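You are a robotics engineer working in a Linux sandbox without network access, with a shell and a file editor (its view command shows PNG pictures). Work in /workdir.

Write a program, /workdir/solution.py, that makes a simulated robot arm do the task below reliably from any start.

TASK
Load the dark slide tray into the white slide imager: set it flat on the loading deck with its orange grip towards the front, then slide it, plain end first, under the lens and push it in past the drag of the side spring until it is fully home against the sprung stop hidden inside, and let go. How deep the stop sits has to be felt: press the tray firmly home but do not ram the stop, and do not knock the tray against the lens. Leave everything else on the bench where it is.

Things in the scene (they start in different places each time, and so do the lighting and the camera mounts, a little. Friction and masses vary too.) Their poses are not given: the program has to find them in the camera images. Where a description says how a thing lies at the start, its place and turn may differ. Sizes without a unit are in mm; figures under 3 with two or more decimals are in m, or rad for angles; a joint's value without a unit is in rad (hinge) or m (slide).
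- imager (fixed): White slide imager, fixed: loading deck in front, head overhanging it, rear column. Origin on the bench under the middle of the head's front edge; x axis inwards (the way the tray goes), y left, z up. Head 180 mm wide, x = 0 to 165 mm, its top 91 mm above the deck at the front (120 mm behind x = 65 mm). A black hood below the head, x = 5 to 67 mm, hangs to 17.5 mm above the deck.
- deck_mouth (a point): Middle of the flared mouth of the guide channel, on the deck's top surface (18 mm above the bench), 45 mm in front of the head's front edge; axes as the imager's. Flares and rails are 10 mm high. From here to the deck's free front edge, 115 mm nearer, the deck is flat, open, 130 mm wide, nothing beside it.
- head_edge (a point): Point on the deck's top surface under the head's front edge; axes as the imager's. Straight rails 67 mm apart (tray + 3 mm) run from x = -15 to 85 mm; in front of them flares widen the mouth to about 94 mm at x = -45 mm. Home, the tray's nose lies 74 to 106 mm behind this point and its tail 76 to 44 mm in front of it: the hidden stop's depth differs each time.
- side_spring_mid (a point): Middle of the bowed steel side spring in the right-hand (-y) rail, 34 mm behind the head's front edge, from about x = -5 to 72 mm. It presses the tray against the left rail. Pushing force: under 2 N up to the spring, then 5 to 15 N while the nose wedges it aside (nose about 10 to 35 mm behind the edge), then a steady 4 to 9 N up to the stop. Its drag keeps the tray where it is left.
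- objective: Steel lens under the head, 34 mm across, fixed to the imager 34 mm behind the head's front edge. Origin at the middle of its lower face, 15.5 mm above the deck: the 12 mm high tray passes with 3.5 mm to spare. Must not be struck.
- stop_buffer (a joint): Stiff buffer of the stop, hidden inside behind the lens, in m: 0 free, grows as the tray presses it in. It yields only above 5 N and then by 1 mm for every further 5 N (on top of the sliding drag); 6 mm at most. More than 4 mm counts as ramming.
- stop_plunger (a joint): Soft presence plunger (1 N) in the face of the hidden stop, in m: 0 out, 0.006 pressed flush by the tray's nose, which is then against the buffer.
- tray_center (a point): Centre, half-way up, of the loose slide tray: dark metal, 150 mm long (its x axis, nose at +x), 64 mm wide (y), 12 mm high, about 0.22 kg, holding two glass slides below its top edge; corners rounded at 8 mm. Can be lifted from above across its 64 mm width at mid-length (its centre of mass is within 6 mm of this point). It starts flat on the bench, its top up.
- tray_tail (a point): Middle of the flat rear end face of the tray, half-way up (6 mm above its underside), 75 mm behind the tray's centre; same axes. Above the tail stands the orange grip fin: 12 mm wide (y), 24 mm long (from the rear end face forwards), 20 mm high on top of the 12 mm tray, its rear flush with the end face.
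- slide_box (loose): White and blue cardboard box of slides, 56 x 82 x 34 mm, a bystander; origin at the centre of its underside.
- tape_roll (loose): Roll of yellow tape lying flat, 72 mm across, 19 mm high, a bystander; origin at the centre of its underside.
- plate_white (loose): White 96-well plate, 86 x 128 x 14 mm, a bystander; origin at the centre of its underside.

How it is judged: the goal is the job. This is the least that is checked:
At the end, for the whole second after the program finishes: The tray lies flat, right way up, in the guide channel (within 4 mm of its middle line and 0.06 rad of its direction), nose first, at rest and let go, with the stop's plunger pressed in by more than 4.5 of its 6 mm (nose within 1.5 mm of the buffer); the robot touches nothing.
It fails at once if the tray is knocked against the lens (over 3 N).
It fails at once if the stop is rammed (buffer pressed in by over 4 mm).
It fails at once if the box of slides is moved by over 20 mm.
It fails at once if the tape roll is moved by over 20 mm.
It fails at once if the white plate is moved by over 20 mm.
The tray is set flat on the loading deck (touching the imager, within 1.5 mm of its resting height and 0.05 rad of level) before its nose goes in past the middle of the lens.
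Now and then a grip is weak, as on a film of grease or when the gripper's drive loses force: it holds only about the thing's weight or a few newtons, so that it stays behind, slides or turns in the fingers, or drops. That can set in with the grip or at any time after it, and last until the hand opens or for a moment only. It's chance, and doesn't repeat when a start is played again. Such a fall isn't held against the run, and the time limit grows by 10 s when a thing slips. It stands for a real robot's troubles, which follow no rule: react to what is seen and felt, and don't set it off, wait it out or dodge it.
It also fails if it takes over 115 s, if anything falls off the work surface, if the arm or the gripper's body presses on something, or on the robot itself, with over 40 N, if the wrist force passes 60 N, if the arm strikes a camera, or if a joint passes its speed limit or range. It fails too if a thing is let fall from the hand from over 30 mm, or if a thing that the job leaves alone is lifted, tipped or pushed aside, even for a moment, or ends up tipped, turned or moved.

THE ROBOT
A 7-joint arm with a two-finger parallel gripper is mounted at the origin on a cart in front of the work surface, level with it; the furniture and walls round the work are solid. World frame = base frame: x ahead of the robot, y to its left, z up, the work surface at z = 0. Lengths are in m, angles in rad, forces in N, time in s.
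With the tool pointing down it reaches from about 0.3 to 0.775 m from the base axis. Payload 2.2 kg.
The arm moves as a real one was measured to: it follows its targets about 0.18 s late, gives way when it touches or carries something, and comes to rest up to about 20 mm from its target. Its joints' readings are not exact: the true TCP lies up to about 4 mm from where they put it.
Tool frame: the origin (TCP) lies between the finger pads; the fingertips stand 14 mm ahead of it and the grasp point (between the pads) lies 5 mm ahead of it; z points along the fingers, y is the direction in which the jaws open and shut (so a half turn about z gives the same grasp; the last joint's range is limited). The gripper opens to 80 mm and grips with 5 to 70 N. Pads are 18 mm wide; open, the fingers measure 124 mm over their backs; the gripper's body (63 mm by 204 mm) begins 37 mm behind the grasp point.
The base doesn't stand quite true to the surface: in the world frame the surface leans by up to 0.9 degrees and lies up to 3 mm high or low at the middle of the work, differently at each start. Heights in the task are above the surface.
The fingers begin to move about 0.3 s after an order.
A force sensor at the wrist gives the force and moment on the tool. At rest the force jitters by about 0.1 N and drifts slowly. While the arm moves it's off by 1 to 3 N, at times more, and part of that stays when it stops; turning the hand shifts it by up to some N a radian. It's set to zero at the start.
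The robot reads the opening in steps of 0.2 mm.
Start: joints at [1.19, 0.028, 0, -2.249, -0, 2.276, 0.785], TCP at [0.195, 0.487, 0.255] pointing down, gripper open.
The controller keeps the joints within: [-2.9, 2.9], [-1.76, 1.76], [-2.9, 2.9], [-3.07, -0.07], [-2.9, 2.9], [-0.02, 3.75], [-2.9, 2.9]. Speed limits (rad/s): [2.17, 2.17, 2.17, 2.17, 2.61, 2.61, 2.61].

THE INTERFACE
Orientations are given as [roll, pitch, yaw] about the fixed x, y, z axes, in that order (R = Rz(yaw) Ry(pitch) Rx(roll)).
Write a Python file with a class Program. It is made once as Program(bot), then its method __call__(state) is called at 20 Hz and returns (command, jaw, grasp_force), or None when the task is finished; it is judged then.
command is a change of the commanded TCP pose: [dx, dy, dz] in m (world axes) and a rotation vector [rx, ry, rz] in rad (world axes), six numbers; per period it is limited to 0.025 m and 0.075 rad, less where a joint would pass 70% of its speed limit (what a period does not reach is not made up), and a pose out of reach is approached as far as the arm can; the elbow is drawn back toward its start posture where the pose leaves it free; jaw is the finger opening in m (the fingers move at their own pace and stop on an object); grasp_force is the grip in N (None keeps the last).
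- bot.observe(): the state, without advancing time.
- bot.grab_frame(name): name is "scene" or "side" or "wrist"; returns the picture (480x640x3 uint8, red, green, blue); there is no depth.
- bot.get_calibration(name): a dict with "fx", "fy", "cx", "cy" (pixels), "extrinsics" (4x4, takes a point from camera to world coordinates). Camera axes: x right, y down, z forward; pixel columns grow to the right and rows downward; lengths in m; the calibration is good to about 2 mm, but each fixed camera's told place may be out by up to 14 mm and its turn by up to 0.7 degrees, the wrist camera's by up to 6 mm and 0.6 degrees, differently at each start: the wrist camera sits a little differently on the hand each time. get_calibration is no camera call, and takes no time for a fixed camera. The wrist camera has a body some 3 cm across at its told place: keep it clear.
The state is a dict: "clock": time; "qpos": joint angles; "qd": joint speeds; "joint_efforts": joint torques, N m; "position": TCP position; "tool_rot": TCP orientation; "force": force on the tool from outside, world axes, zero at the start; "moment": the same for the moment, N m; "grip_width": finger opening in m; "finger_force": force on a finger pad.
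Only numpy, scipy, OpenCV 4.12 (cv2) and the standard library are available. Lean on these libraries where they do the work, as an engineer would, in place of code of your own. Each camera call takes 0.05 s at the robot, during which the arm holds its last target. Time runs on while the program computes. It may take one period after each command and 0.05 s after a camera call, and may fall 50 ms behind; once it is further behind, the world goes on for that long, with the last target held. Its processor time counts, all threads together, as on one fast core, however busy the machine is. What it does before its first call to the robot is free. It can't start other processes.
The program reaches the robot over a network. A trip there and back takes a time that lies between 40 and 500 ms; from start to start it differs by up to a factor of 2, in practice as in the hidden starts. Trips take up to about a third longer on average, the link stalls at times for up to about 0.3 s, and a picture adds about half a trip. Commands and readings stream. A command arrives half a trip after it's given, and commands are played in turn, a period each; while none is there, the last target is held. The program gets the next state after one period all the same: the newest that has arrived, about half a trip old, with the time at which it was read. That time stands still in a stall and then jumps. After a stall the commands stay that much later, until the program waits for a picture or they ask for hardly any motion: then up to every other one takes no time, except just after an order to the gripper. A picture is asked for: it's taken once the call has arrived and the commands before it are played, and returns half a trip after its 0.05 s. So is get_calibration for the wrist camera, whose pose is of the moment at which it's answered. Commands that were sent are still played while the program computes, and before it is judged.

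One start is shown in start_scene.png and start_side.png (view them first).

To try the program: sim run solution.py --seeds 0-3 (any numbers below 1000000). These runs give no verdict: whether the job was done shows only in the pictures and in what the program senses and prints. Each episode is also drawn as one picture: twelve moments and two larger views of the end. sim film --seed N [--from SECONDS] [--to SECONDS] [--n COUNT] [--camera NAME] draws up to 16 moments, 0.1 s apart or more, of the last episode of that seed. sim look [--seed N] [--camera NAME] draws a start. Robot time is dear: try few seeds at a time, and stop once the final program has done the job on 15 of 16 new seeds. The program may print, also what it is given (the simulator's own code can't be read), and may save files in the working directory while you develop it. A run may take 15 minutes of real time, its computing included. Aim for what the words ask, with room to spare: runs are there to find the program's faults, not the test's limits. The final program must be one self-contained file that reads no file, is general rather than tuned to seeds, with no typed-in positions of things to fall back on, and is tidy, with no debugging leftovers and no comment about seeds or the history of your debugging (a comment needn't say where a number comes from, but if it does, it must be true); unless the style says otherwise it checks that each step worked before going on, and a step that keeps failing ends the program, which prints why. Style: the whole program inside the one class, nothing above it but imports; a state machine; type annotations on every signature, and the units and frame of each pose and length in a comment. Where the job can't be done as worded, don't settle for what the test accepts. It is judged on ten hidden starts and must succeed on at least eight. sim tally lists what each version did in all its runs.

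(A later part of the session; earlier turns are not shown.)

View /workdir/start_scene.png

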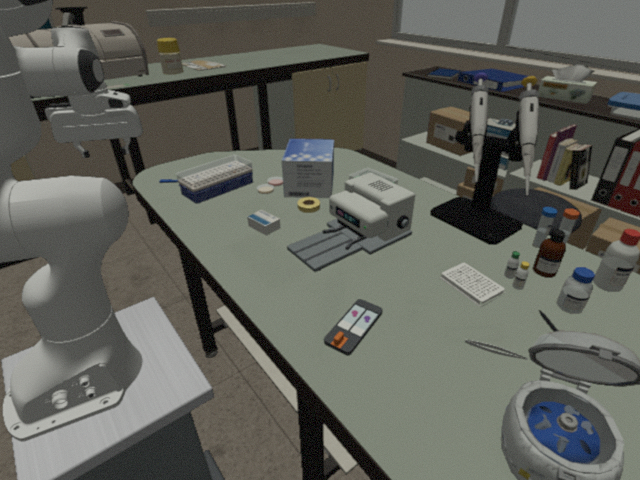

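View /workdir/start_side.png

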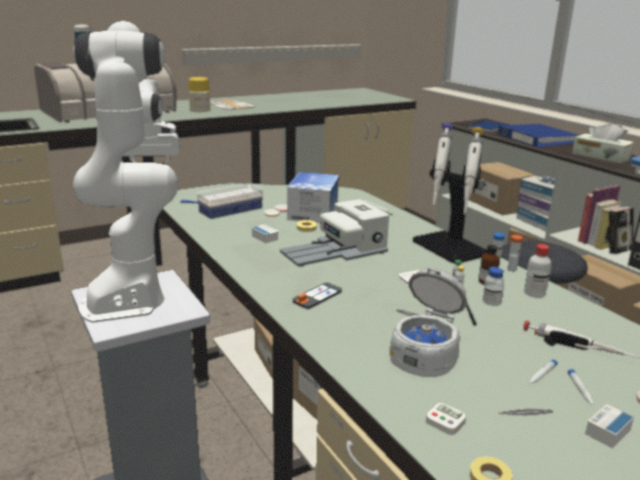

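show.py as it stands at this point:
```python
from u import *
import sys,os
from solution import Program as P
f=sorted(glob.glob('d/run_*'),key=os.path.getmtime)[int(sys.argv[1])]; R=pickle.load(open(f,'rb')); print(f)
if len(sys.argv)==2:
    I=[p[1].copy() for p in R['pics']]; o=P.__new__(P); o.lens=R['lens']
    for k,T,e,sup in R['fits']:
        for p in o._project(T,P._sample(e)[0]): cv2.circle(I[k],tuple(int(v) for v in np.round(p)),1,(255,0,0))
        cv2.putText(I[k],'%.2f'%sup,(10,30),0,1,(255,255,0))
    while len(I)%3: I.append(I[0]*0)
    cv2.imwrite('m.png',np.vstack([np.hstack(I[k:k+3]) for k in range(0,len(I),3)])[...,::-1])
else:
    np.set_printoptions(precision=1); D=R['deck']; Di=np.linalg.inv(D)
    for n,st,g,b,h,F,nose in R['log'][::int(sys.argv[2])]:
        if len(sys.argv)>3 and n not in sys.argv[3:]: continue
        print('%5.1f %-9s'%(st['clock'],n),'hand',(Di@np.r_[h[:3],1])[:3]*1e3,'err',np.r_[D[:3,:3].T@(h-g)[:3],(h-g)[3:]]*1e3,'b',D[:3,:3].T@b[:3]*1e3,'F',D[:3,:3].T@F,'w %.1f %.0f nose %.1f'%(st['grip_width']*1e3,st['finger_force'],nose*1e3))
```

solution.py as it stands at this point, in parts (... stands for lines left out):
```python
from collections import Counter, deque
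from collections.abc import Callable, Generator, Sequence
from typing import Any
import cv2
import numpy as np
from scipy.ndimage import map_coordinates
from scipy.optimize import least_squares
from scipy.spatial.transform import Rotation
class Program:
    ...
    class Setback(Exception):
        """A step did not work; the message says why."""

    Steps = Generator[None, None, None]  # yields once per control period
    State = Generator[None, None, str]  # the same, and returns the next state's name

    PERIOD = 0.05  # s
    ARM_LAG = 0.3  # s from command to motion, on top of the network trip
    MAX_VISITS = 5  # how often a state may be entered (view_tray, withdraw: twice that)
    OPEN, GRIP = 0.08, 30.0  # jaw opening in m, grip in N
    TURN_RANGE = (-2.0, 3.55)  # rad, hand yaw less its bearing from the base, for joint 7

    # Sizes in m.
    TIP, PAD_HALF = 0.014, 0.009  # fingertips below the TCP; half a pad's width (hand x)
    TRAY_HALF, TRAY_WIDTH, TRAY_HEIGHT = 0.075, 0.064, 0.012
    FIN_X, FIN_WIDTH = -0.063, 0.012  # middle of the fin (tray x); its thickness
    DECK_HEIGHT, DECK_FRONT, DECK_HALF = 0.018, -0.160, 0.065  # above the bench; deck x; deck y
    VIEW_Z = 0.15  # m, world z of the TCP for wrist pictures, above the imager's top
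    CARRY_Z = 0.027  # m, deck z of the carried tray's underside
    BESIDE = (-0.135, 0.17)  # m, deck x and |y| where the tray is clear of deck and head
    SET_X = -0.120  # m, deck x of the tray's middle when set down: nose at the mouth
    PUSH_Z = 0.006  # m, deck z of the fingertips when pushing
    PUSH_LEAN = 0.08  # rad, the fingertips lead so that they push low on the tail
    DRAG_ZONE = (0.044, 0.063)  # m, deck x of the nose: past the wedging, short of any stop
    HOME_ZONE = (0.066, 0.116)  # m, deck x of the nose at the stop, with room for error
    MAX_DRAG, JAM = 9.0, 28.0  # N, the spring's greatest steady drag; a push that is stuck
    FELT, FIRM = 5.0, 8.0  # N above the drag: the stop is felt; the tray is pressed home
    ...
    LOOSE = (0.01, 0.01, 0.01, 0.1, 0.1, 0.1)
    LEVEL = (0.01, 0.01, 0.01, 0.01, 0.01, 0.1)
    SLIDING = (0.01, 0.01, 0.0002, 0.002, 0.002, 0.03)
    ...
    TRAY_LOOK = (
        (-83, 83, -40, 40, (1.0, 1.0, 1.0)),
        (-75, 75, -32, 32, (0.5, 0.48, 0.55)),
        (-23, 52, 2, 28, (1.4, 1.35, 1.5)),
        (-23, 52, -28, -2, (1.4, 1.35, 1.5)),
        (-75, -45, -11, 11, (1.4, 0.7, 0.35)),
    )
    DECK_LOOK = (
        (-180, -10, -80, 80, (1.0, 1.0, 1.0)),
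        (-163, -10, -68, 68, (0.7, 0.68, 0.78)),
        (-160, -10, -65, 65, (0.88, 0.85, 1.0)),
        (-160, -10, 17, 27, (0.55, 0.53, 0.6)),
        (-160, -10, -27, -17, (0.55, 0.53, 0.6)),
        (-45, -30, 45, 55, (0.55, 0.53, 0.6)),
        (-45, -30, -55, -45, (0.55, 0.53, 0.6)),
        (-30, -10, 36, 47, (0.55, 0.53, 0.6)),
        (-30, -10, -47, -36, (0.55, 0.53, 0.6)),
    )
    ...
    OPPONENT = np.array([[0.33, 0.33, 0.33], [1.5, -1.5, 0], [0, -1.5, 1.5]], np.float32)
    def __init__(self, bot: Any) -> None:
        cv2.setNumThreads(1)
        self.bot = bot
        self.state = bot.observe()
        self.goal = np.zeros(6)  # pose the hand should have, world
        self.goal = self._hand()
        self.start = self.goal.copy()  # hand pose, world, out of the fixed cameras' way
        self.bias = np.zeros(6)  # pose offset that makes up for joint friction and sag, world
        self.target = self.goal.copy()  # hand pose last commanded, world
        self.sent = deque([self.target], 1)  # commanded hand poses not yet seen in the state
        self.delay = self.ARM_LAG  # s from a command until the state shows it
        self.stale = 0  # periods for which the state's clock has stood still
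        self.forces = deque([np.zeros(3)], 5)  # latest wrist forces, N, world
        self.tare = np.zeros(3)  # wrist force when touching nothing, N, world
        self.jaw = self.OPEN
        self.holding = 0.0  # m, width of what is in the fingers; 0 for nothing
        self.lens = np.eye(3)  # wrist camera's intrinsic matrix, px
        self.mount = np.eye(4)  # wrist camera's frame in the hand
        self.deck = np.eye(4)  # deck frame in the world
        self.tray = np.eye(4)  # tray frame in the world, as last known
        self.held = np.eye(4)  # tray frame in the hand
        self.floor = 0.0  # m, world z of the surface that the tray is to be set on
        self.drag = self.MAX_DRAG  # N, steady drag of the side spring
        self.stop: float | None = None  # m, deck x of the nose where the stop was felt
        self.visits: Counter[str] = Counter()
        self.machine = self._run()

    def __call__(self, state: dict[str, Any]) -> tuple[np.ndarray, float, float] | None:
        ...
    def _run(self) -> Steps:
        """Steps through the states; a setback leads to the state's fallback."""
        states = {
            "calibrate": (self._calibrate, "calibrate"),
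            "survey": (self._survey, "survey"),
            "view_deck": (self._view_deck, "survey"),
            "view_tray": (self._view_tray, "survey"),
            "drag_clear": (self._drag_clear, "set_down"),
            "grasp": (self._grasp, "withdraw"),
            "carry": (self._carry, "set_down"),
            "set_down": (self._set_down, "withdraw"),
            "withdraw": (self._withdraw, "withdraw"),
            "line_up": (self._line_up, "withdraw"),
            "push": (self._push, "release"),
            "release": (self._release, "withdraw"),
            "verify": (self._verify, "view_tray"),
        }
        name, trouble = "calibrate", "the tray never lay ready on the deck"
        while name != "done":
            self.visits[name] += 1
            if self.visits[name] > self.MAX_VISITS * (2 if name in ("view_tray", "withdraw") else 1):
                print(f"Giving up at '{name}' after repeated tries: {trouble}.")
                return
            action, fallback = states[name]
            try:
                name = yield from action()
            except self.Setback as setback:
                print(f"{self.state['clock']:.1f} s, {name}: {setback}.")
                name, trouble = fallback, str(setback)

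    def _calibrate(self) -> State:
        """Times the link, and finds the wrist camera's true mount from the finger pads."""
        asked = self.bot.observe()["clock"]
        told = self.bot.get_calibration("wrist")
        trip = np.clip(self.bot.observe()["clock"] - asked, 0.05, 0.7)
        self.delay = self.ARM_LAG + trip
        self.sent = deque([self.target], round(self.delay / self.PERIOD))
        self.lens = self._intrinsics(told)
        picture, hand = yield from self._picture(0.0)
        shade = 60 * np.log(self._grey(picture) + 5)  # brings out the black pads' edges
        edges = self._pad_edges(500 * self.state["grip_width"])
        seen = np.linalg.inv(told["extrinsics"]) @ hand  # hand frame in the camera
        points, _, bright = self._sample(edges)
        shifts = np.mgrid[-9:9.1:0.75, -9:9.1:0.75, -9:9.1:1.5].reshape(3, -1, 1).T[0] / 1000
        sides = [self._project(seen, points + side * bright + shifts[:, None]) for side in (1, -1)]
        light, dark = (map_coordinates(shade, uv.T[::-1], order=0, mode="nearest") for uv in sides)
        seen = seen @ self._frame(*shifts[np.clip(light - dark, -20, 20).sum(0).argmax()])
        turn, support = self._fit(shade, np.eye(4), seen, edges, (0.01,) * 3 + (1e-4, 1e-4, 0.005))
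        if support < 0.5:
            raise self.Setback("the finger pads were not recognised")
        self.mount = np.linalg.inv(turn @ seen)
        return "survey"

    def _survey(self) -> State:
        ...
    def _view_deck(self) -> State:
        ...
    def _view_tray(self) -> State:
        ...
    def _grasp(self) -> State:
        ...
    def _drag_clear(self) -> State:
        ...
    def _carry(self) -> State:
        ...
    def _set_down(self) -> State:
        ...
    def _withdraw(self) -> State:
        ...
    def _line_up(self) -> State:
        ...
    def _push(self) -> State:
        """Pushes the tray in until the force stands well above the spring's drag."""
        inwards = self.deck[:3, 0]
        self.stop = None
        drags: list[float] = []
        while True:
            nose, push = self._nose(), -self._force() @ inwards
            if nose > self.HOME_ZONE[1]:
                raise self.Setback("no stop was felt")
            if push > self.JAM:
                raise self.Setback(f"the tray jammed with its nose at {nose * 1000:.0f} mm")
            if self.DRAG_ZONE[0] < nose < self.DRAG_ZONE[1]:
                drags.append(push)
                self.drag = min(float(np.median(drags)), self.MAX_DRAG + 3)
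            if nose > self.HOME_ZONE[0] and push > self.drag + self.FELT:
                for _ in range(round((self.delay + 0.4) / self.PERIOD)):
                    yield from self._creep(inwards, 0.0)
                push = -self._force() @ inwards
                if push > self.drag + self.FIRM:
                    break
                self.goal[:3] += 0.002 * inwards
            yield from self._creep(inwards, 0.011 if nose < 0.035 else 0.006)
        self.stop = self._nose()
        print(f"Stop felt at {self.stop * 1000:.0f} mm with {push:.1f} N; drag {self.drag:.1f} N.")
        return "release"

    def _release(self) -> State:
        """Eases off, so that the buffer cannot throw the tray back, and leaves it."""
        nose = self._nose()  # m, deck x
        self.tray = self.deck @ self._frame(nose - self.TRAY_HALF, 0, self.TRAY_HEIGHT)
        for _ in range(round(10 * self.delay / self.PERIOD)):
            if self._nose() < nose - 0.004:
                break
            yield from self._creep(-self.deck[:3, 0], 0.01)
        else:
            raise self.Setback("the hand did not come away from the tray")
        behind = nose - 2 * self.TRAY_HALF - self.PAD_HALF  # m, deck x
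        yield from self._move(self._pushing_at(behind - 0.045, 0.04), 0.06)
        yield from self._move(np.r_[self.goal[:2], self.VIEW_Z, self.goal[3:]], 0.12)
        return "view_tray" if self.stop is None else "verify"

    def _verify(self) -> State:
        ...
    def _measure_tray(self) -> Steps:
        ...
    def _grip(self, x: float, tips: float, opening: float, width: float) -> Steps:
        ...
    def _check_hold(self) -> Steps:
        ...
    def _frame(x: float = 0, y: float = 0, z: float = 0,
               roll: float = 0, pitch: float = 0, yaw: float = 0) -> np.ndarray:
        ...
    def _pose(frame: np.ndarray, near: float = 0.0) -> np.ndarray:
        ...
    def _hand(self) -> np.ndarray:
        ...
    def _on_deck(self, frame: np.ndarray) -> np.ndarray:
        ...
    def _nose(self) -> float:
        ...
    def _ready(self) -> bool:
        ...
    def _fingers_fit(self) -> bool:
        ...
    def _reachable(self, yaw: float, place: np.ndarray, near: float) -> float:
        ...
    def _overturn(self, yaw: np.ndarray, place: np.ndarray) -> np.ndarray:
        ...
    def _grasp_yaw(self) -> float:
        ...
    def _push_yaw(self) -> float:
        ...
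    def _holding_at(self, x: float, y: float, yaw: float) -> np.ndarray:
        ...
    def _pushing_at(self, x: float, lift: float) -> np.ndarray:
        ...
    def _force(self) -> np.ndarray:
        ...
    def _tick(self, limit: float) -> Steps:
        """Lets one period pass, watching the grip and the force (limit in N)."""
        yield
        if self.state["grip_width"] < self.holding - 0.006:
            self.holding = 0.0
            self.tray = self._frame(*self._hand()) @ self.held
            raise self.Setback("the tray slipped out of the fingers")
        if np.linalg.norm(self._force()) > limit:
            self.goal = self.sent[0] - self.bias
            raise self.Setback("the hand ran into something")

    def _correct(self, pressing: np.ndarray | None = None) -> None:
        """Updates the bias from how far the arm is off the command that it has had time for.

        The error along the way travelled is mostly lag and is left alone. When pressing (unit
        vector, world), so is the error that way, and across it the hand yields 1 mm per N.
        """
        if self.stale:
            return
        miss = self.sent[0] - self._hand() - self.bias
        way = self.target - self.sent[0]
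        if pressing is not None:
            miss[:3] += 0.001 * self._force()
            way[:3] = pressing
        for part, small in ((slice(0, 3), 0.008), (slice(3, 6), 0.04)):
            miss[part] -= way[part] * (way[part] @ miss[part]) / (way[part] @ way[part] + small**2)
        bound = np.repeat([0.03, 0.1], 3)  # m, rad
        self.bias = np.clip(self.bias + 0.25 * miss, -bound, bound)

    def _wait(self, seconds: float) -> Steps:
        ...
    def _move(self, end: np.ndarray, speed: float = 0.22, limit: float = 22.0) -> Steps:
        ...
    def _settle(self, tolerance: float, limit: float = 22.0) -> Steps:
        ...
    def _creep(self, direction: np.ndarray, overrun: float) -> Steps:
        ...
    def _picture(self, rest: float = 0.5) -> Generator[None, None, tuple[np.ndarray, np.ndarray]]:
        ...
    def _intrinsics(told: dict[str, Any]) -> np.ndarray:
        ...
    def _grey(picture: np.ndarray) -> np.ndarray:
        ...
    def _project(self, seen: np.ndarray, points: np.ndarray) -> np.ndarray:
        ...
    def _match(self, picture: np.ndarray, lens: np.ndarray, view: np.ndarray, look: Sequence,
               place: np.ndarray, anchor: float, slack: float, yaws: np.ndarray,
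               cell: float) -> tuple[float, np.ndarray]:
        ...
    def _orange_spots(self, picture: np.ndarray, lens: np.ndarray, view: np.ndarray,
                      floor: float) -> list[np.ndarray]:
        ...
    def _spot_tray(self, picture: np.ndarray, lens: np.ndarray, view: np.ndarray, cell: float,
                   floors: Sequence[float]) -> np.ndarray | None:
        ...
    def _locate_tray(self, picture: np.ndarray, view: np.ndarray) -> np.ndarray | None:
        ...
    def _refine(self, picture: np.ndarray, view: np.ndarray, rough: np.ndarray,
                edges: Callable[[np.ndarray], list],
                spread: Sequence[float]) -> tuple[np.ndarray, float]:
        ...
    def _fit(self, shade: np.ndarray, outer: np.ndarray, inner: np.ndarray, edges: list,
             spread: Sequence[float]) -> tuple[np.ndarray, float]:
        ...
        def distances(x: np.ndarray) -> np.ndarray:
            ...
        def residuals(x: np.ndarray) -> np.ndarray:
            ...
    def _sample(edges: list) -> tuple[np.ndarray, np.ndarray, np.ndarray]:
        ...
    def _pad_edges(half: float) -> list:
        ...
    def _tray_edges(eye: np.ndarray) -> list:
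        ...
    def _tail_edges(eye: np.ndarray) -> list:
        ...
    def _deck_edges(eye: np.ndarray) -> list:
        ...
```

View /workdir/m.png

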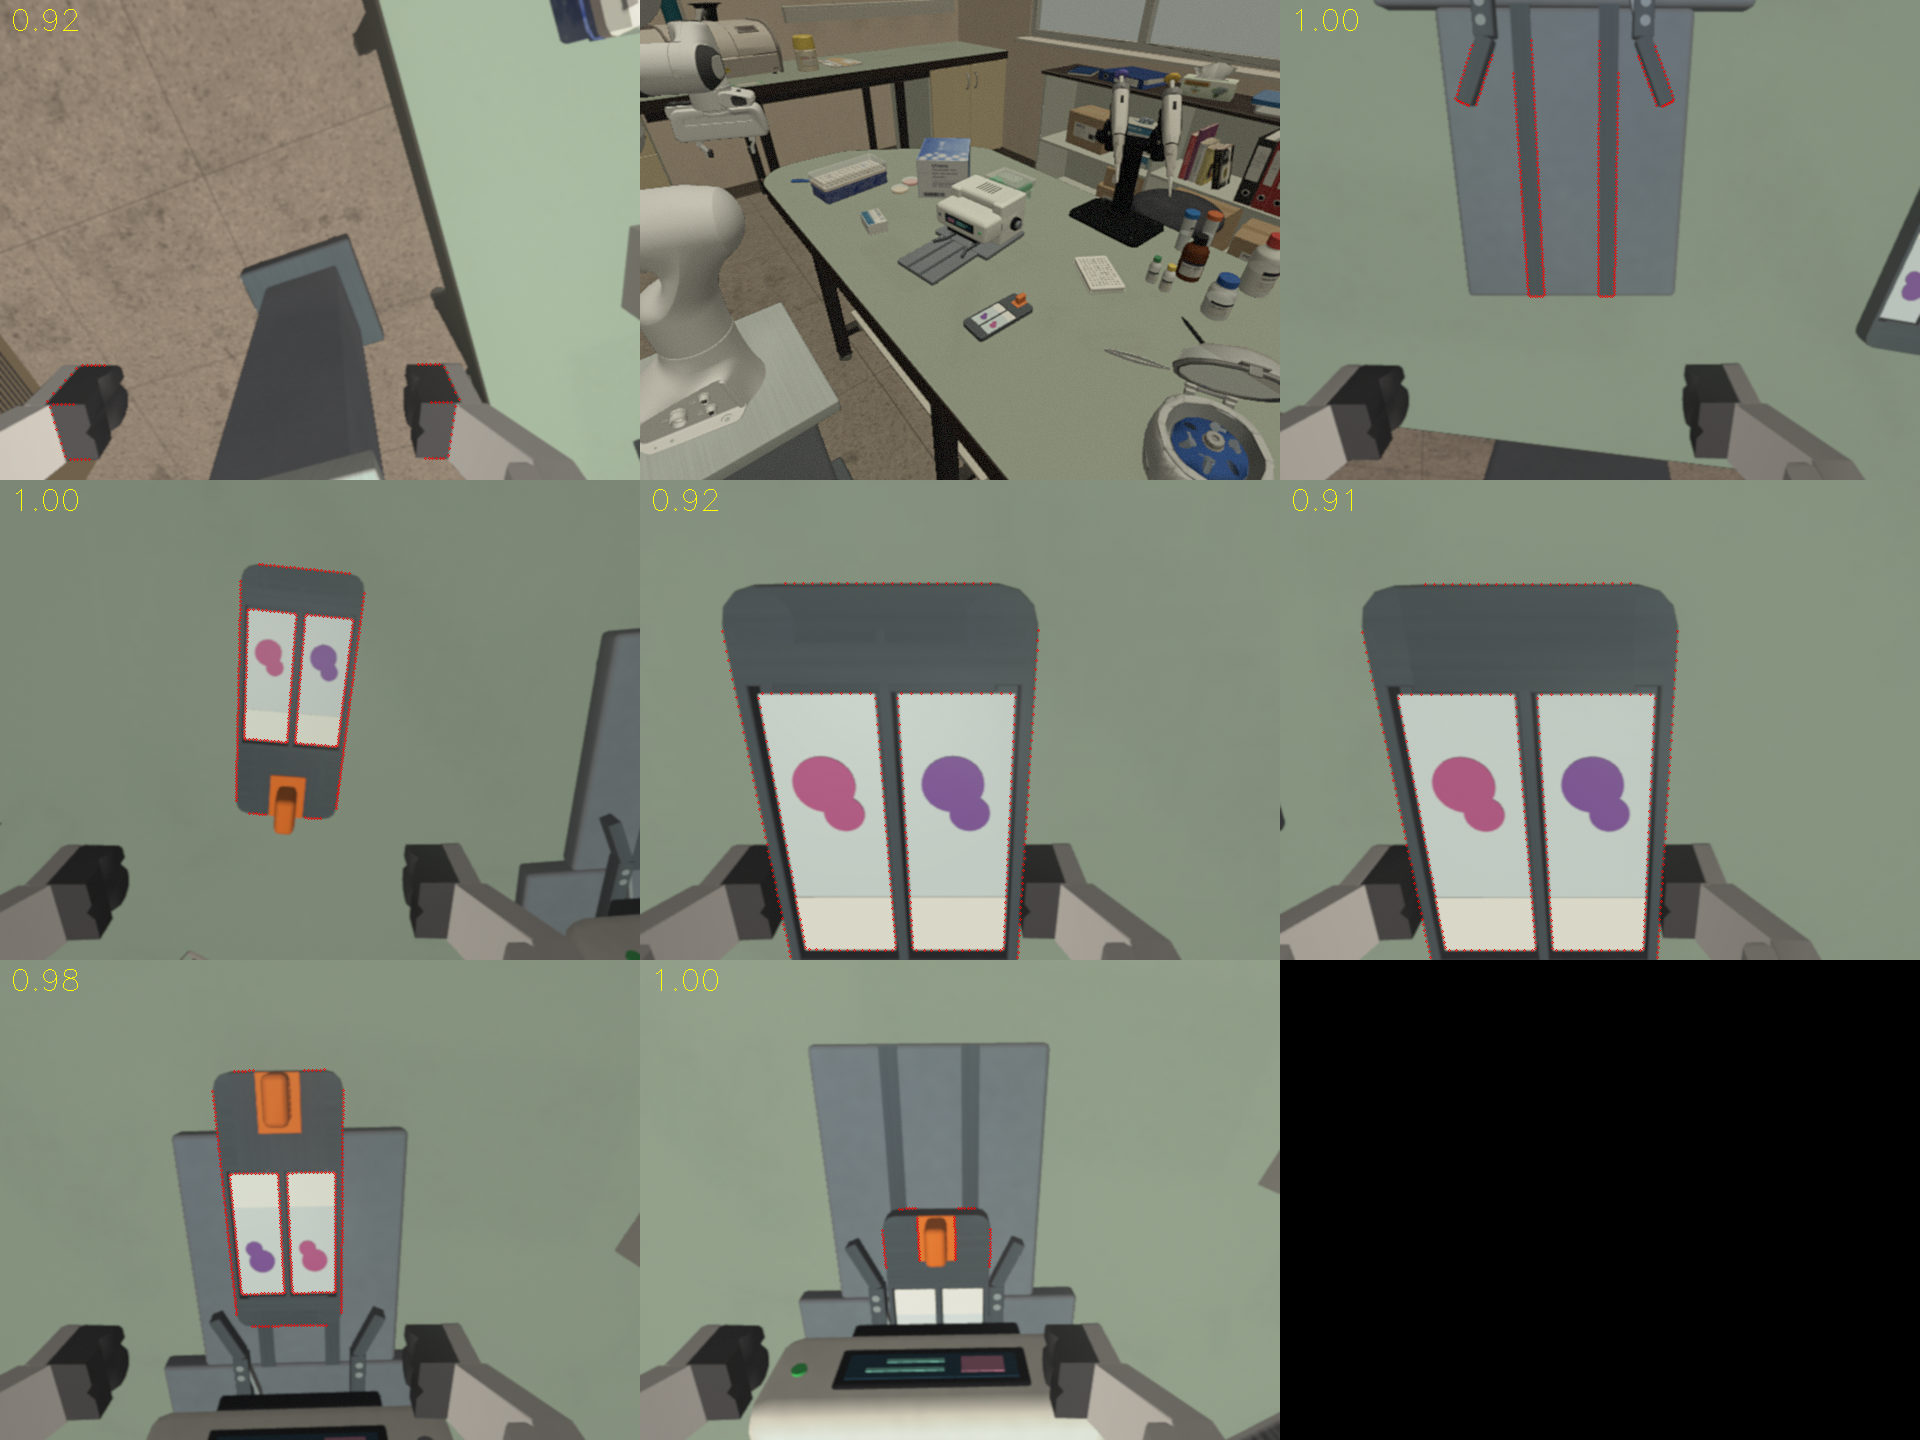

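```bash
cd /workdir; cat > e2.py <<'E'
exec(open('ed.py').read())
rep('''        asked = self.bot.observe()["clock"]
''','''        picture, hand = yield from self._picture(0.0)
        asked = self.bot.observe()["clock"]
''')
rep('''        picture, hand = yield from self._picture(0.0)
        shade''','''        shade''')
rep("ARM_LAG = 0.3 ","ARM_LAG = 0.25 ")
rep("        self.sent = deque([self.target], round(self.delay / self.PERIOD))","        count = round(self.delay / self.PERIOD) + self.DUE\n        self.sent = deque([self.target] * count, count)")
rep("deque([self.target], 1)  # commanded hand poses not yet seen in the state","deque([self.target], 1)  # the latest commanded hand poses, world")
rep("    MAX_VISITS","    DUE = 3  # index in self.sent of the command that the state should show by now\n    MAX_VISITS")
rep("self.goal = self.sent[0] - self.bias","self.goal = self.sent[self.DUE] - self.bias")
rep('''        miss = self.sent[0] - self._hand() - self.bias
        way = self.target - self.sent[0]
''','''        miss = self.sent[self.DUE] - self._hand() - self.bias
        way = self.sent[2 * self.DUE] - self.sent[0]
''')
rep("((slice(0, 3), 0.008), (slice(3, 6), 0.04))","((slice(0, 3), 0.004), (slice(3, 6), 0.02))")
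rep("self.bias + 0.25 * miss,","self.bias + 0.25 * np.clip(miss, -bound / 4, bound / 4),")
rep('''                for _ in range(round((self.delay + 0.4) / self.PERIOD)):
                    yield from self._creep(inwards, 0.0)
''','''                yield from self._wait(self.delay + 0.4)
''')
rep("            yield from self._creep(-self.deck[:3, 0], 0.01)\n","            self.goal[:3] -= 0.02 * self.PERIOD * self.deck[:3, 0]  # uncorrected: no lifting\n            yield from self._tick(45.0)\n")
rep("round(10 * self.delay / self.PERIOD)","round(5.0 / self.PERIOD)")
open('solution.py','w').write(s)
E
python e2.py; python mkdev.py; sim run dev.py --seeds 3-6;  python show.py -1 5 release
```

```text
seed 3: ran (55.22 s, 1.85 s of it while the program computed)
  peaks (forces smoothed over 0.04 s; joint_speed as a share of its limit): {'wrist_N': 12.76, 'joint_speed': 0.49}
  printed:
    0.0 ['calibrate'] tray/deck [0. 0. 0. 0. 0. 0.] held [0. 0. 0.]
          fit 0.91 [-0.7  0.3  0.4 -0.  -0.  -2.1]
    0.4 ['survey', 'view_deck'] tray/deck [ -81.5  214.9   -6.     0.     0.  2420. ] held [0. 0. 0.]
          fit 0.97 [  2.8  -1.2  -2.   -0.1 -17.1 -20.5]
    4.9 ['view_tray'] tray/deck [-1.1390e+02  2.1100e+02 -2.3000e+00  0.0000e+00  0.0000e+00  2.5005e+03] held [0. 0. 0.]
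          fit 1.00 [ -0.7  -1.2   0.4   2.   23.4 -16.1]
    8.8 ['grasp'] tray/deck [-9.8100e+01  2.2140e+02 -5.6000e+00  2.0000e+00  2.3400e+01  2.4218e+03] held [0. 0. 0.]
    14.2 ['carry'] tray/deck [-9.8100e+01  2.2140e+02 -5.6000e+00  2.0000e+00  2.3400e+01  2.4218e+03] held [ 0.  0. -4.]
          fit 0.93 [  3.8   0.1  -1.5 -14.5  -3.4  -3.3]
          fit 0.93 [ -0.1  -0.    0.  -14.4  -3.   -3.3]
    20.7 ['set_down'] tray/deck [-9.8100e+01  2.2140e+02 -5.6000e+00  2.0000e+00  2.3400e+01  2.4218e+03] held [ 3.7  0.  -5.5]
    25.2 ['withdraw'] tray/deck [-1.186e+02  1.000e-01  1.150e+01  3.000e-01 -4.100e+00  5.000e-01] held [ 3.7  0.  -5.5]
    26.3 ['view_tray'] tray/deck [-1.186e+02  1.000e-01  1.150e+01  3.000e-01 -4.100e+00  5.000e-01] held [ 3.7  0.  -5.5]
          fit 0.98 [  0.7  -1.1  -0.6  -9.5 -18.8  -5.3]
    31.0 ['line_up'] tray/deck [-116.    -3.3   12.    -9.5  -18.8   -4.8] held [ 3.7  0.  -5.5]
    36.4 ['push'] tray/deck [-116.    -3.3   12.    -9.5  -18.8   -4.8] held [ 3.7  0.  -5.5]
    Stop felt at 77 mm with 12.2 N; drag 3.5 N.
    47.6 ['release'] tray/deck [ 2.2  0.  12.   0.   0.   0. ] held [ 3.7  0.  -5.5]
    51.3 ['verify'] tray/deck [ 2.2  0.  12.   0.   0.   0. ] held [ 3.7  0.  -5.5]
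          fit 1.00 [ 0.8 -0.2  0.1 -0.2  0.3  1.4]
    The tray is home, seen with its nose at 78 mm.
    deck [ 0.549  0.016  0.014  0.     0.    -0.   ] delay 0.49999999999999994
seed 4: ran (62.53 s, 2.53 s of it while the program computed)
  peaks (forces smoothed over 0.04 s; joint_speed as a share of its limit): {'wrist_N': 11.03, 'joint_speed': 0.59}
  printed:
    0.0 ['calibrate'] tray/deck [0. 0. 0. 0. 0. 0.] held [0. 0. 0.]
          fit 0.98 [-0.3  0.3  0.1 -0.  -0.  -5.6]
    0.5 ['survey', 'view_deck'] tray/deck [-155.5 -321.4   -6.     0.     0.   -23.2] held [0. 0. 0.]
          fit 1.00 [-1.7  1.4  3.8 -3.9 -5.8  9.4]
    5.7 ['view_tray'] tray/deck [-159.6 -310.9   -9.3    0.     0.    -2.6] held [0. 0. 0.]
          fit 1.00 [  0.4   1.    1.7 -12.4  10.2 -14.4]
    10.6 ['grasp'] tray/deck [-152.  -317.4   -4.3  -12.4   10.2    8.1] held [0. 0. 0.]
    19.4 ['carry'] tray/deck [-152.  -317.4   -4.3  -12.4   10.2    8.1] held [ 0.  0. -4.]
          fit 0.91 [ 0.3  0.1 -1.3 -2.6  6.4  0.9]
          fit 0.91 [-0.   0.1 -0.  -2.7  6.5  0.8]
    25.3 ['set_down'] tray/deck [-152.  -317.4   -4.3  -12.4   10.2    8.1] held [ 0.3  0.  -5.3]
    29.8 ['withdraw'] tray/deck [-1.191e+02  6.000e-01  1.220e+01  1.000e-01 -2.600e+00 -2.900e+00] held [ 0.3  0.  -5.3]
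    30.8 ['view_tray'] tray/deck [-1.191e+02  6.000e-01  1.220e+01  1.000e-01 -2.600e+00 -2.900e+00] held [ 0.3  0.  -5.3]
          fit 0.99 [  0.5   0.3  -0.1 -17.6  -0.5 -27.3]
    35.6 ['line_up'] tray/deck [-115.9   -2.4   12.   -17.6   -0.5   -4.8] held [ 0.3  0.  -5.3]
    42.4 ['push'] tray/deck [-115.9   -2.4   12.   -17.6   -0.5   -4.8] held [ 0.3  0.  -5.3]
    Stop felt at 95 mm with 10.6 N; drag 2.0 N.
    54.9 ['release'] tray/deck [20.  0. 12.  0.  0.  0.] held [ 0.3  0.  -5.3]
    58.5 ['verify'] tray/deck [20.  0. 12.  0.  0.  0.] held [ 0.3  0.  -5.3]
          fit 0.97 [ 0.9 -0.1 -0.  -0.1 -0.2  5.8]
    The tray is home, seen with its nose at 96 mm.
    deck [ 0.641 -0.     0.021  0.     0.    -0.181] delay 0.5917000000000001
seed 5: ran (50.63 s, 2.08 s of it while the program computed)
  peaks (forces smoothed over 0.04 s; joint_speed as a share of its limit): {'wrist_N': 12.4, 'joint_speed': 0.54}
  printed:
    0.0 ['calibrate'] tray/deck [0. 0. 0. 0. 0. 0.] held [0. 0. 0.]
          fit 0.98 [ 0.6 -0.3 -0.5 -0.  -0.   3. ]
    0.3 ['survey', 'view_deck'] tray/deck [ -276.5   411.3    -6.      0.      0.  -2703.2] held [0. 0. 0.]
          fit 1.00 [ -1.7  -0.8  -0.7   1.4 -12.    1. ]
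    5.6 ['view_tray'] tray/deck [ -296.6   403.9    -4.1     0.      0.  -2674.2] held [0. 0. 0.]
          fit 1.00 [ 0.2 -0.5  5.6  3.8 12.6 -7.5]
    8.7 ['grasp'] tray/deck [-2.8560e+02  4.0670e+02 -4.0000e-01  3.8000e+00  1.2600e+01 -2.7442e+03] held [0. 0. 0.]
    14.0 ['carry'] tray/deck [-2.8560e+02  4.0670e+02 -4.0000e-01  3.8000e+00  1.2600e+01 -2.7442e+03] held [-0. -0. -4.]
          fit 0.78 [  1.9   0.1  -1.3  -6.7 -10.2  -1.3]
          fit 0.82 [-0.3 -0.   0.  -4.4 -9.5 -1.4]
    21.0 ['set_down'] tray/deck [-2.8560e+02  4.0670e+02 -4.0000e-01  3.8000e+00  1.2600e+01 -2.7442e+03] held [-1.6 -0.  -5.2]
    25.4 ['withdraw'] tray/deck [-119.7    0.2   12.6    0.6   -2.7    0.5] held [-1.6 -0.  -5.2]
    26.5 ['view_tray'] tray/deck [-119.7    0.2   12.6    0.6   -2.7    0.5] held [-1.6 -0.  -5.2]
          fit 0.98 [  0.5  -1.1   0.2   0.6  -3.8 -17.9]
    27.5 ['line_up'] tray/deck [-118.7   -2.8   12.     0.6   -3.8   -4.5] held [-1.6 -0.  -5.2]
    32.9 ['push'] tray/deck [-118.7   -2.8   12.     0.6   -3.8   -4.5] held [-1.6 -0.  -5.2]
    Stop felt at 77 mm with 12.1 N; drag 3.0 N.
    43.2 ['release'] tray/deck [ 1.9 -0.  12.   0.   0.   0. ] held [-1.6 -0.  -5.2]
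    46.8 ['verify'] tray/deck [ 1.9 -0.  12.   0.   0.   0. ] held [-1.6 -0.  -5.2]
          fit 1.00 [ 0.6 -0.2 -0.   0.1  0.   1.9]
    The tray is home, seen with its nose at 76 mm.
    deck [ 0.685 -0.048  0.016  0.     0.    -0.109] delay 0.49169999999999997
seed 6: ran (55.09 s, 1.85 s of it while the program computed)
  peaks (forces smoothed over 0.04 s; joint_speed as a share of its limit): {'wrist_N': 10.92, 'joint_speed': 0.52}
  printed:
    0.0 ['calibrate'] tray/deck [0. 0. 0. 0. 0. 0.] held [0. 0. 0.]
          fit 0.95 [-0.7  0.1 -0.1 -0.  -0.  -4. ]
    0.4 ['survey', 'view_deck'] tray/deck [ -116.9   376.2    -6.      0.      0.  -2183.2] held [0. 0. 0.]
          fit 1.00 [-1.   2.4  2.  -8.1  2.7 15.5]
    5.5 ['view_tray'] tray/deck [ -138.1   398.9    -8.3     0.      0.  -2108.7] held [0. 0. 0.]
          fit 1.00 [ -0.6  -0.6   1.3   3.9 -12.5  28.3]
    8.4 ['grasp'] tray/deck [ -143.1   361.5    -4.7     3.9   -12.5 -2117.9] held [0. 0. 0.]
    15.2 ['carry'] tray/deck [ -143.1   361.5    -4.7     3.9   -12.5 -2117.9] held [-0. -0. -4.]
          fit 0.89 [-1.1 -0.  -0.1  2.5 -4.3  0.8]
          fit 0.86 [-0.1 -0.  -0.   1.5 -3.4  0.7]
    22.3 ['set_down'] tray/deck [ -143.1   361.5    -4.7     3.9   -12.5 -2117.9] held [ 1.2 -0.  -4.1]
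    27.1 ['withdraw'] tray/deck [-118.2   -0.2   12.3   -0.5   -2.1   -0.5] held [ 1.2 -0.  -4.1]
    28.2 ['view_tray'] tray/deck [-118.2   -0.2   12.3   -0.5   -2.1   -0.5] held [ 1.2 -0.  -4.1]
          fit 0.98 [  0.4   0.6   0.1 -14.9   4.5  17.3]
    29.3 ['line_up'] tray/deck [-117.    -3.2   12.   -14.9    4.5   -3.9] held [ 1.2 -0.  -4.1]
    34.8 ['push'] tray/deck [-117.    -3.2   12.   -14.9    4.5   -3.9] held [ 1.2 -0.  -4.1]
    Stop felt at 109 mm with 10.7 N; drag 2.6 N.
    47.7 ['release'] tray/deck [33.5  0.  12.   0.   0.   0. ] held [ 1.2 -0.  -4.1]
    51.2 ['verify'] tray/deck [33.5  0.  12.   0.   0.   0. ] held [ 1.2 -0.  -4.1]
          fit 0.87 [ 1.   0.3 -0.   0.1 -0.1  8.1]
    The tray is home, seen with its nose at 108 mm.
    deck [ 0.651 -0.067  0.02   0.     0.    -0.075] delay 0.5417
seed 3 drawn, picture: /workdir/pics/film_11_3.png
seed 4 drawn, picture: /workdir/pics/film_11_4.png
seed 5 drawn, picture: /workdir/pics/film_11_5.png
seed 6 drawn, picture: /workdir/pics/film_11_6.png
4 run
d/run_1799220148_6397.pkl
 54.9 release   hand [-64.8   1.8  20.4] err [-15.2   1.8   0.4   1.9 -17.    1. ] b [10.3 -2.9  2.5] F [-10.6   1.5   2.7] w 0.5 5 nose 95.0
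 55.2 release   hand [-64.9   1.8  20.4] err [-10.2   1.8   0.4   1.9 -17.    1. ] b [10.3 -2.9  2.5] F [-10.6   1.5   2.7] w 0.5 5 nose 95.0
 55.4 release   hand [-64.9   1.8  20.4] err [ -5.2   1.8   0.4   1.8 -17.    1. ] b [10.3 -2.9  2.5] F [-10.6   1.6   2.8] w 0.5 5 nose 95.0
 55.7 release   hand [-64.9   1.9  20.4] err [ -0.2   1.9   0.4   1.8 -17.    1.1] b [10.3 -2.9  2.5] F [-10.6   1.3   2.9] w 0.5 5 nose 95.0
 55.9 release   hand [-64.9   1.9  20.3] err [  4.7   1.9   0.4   1.9 -17.2   1.1] b [10.3 -2.9  2.5] F [-9.8  1.2  3.1] w 0.5 4 nose 94.9
 56.2 release   hand [-65.1   1.9  20.2] err [  9.5   1.9   0.3   1.9 -17.4   1.1] b [10.3 -2.9  2.5] F [-7.6  1.3  3.4] w 0.5 3 nose 94.8
 56.4 release   hand [-65.2   1.9  20.1] err [ 14.4   1.9   0.1   1.4 -15.4   1.2] b [10.3 -2.9  2.5] F [-5.8  1.5  4. ] w 0.5 3 nose 94.7
 56.6 release   hand [-66.1   1.8  19.3] err [18.5  1.8 -0.7 -0.4 -8.8  1.3] b [10.3 -2.9  2.5] F [-3.8  0.8  3.3] w 0.5 1 nose 93.9
 56.9 release   hand [-66.8   1.   18.3] err [22.8  1.  -1.7 -2.2 -1.4  0.1] b [10.3 -2.9  2.5] F [0.2 0.  0.1] w 0.5 0 nose 93.3
 57.2 release   hand [-70.3   0.   15.6] err [23.1  0.  -6.3 -2.7 -0.5 -0.3] b [ 8.5 -2.9  4.3] F [ 0.3 -0.   0.2] w 0.5 0 nose 89.8
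 57.4 release   hand [-74.6  -0.8  14.6] err [ 25.8  -0.8 -23.4  -2.9  -0.8  -0.3] b [ 4.9 -2.4  7. ] F [ 0.3 -0.   0.1] w 0.5 0 nose 85.5
 57.7 release   hand [-79.4  -1.8  15.5] err [ 28.9  -1.8 -40.3  -3.1  -1.1  -0.3] b [ 1.9 -1.6  6.2] F [ 0.3  0.2 -0.3] w 0.5 0 nose 80.7
 57.9 release   hand [-85.1  -2.5  27.2] err [ 25.   -2.5 -37.8  -4.9   5.7   0.1] b [-0.9 -0.8  4.6] F [ 0.8  0.3 -0.2] w 0.5 0 nose 75.1
 58.1 release   hand [-93.6  -1.2  47. ] err [ 16.5  -1.2 -55.9  -8.3  19.    4.8] b [-3.4 -0.9  3.4] F [ 0.7  0.  -0.1] w 0.5 0 nose 66.8
 58.4 release   hand [-103.3   -0.3   59.3] err [  6.8  -0.3 -69.5  -8.7  19.6   9.9] b [-4.5 -1.1  3.3] F [ 0.3 -0.2  0.2] w 0.5 0 nose 57.1
```

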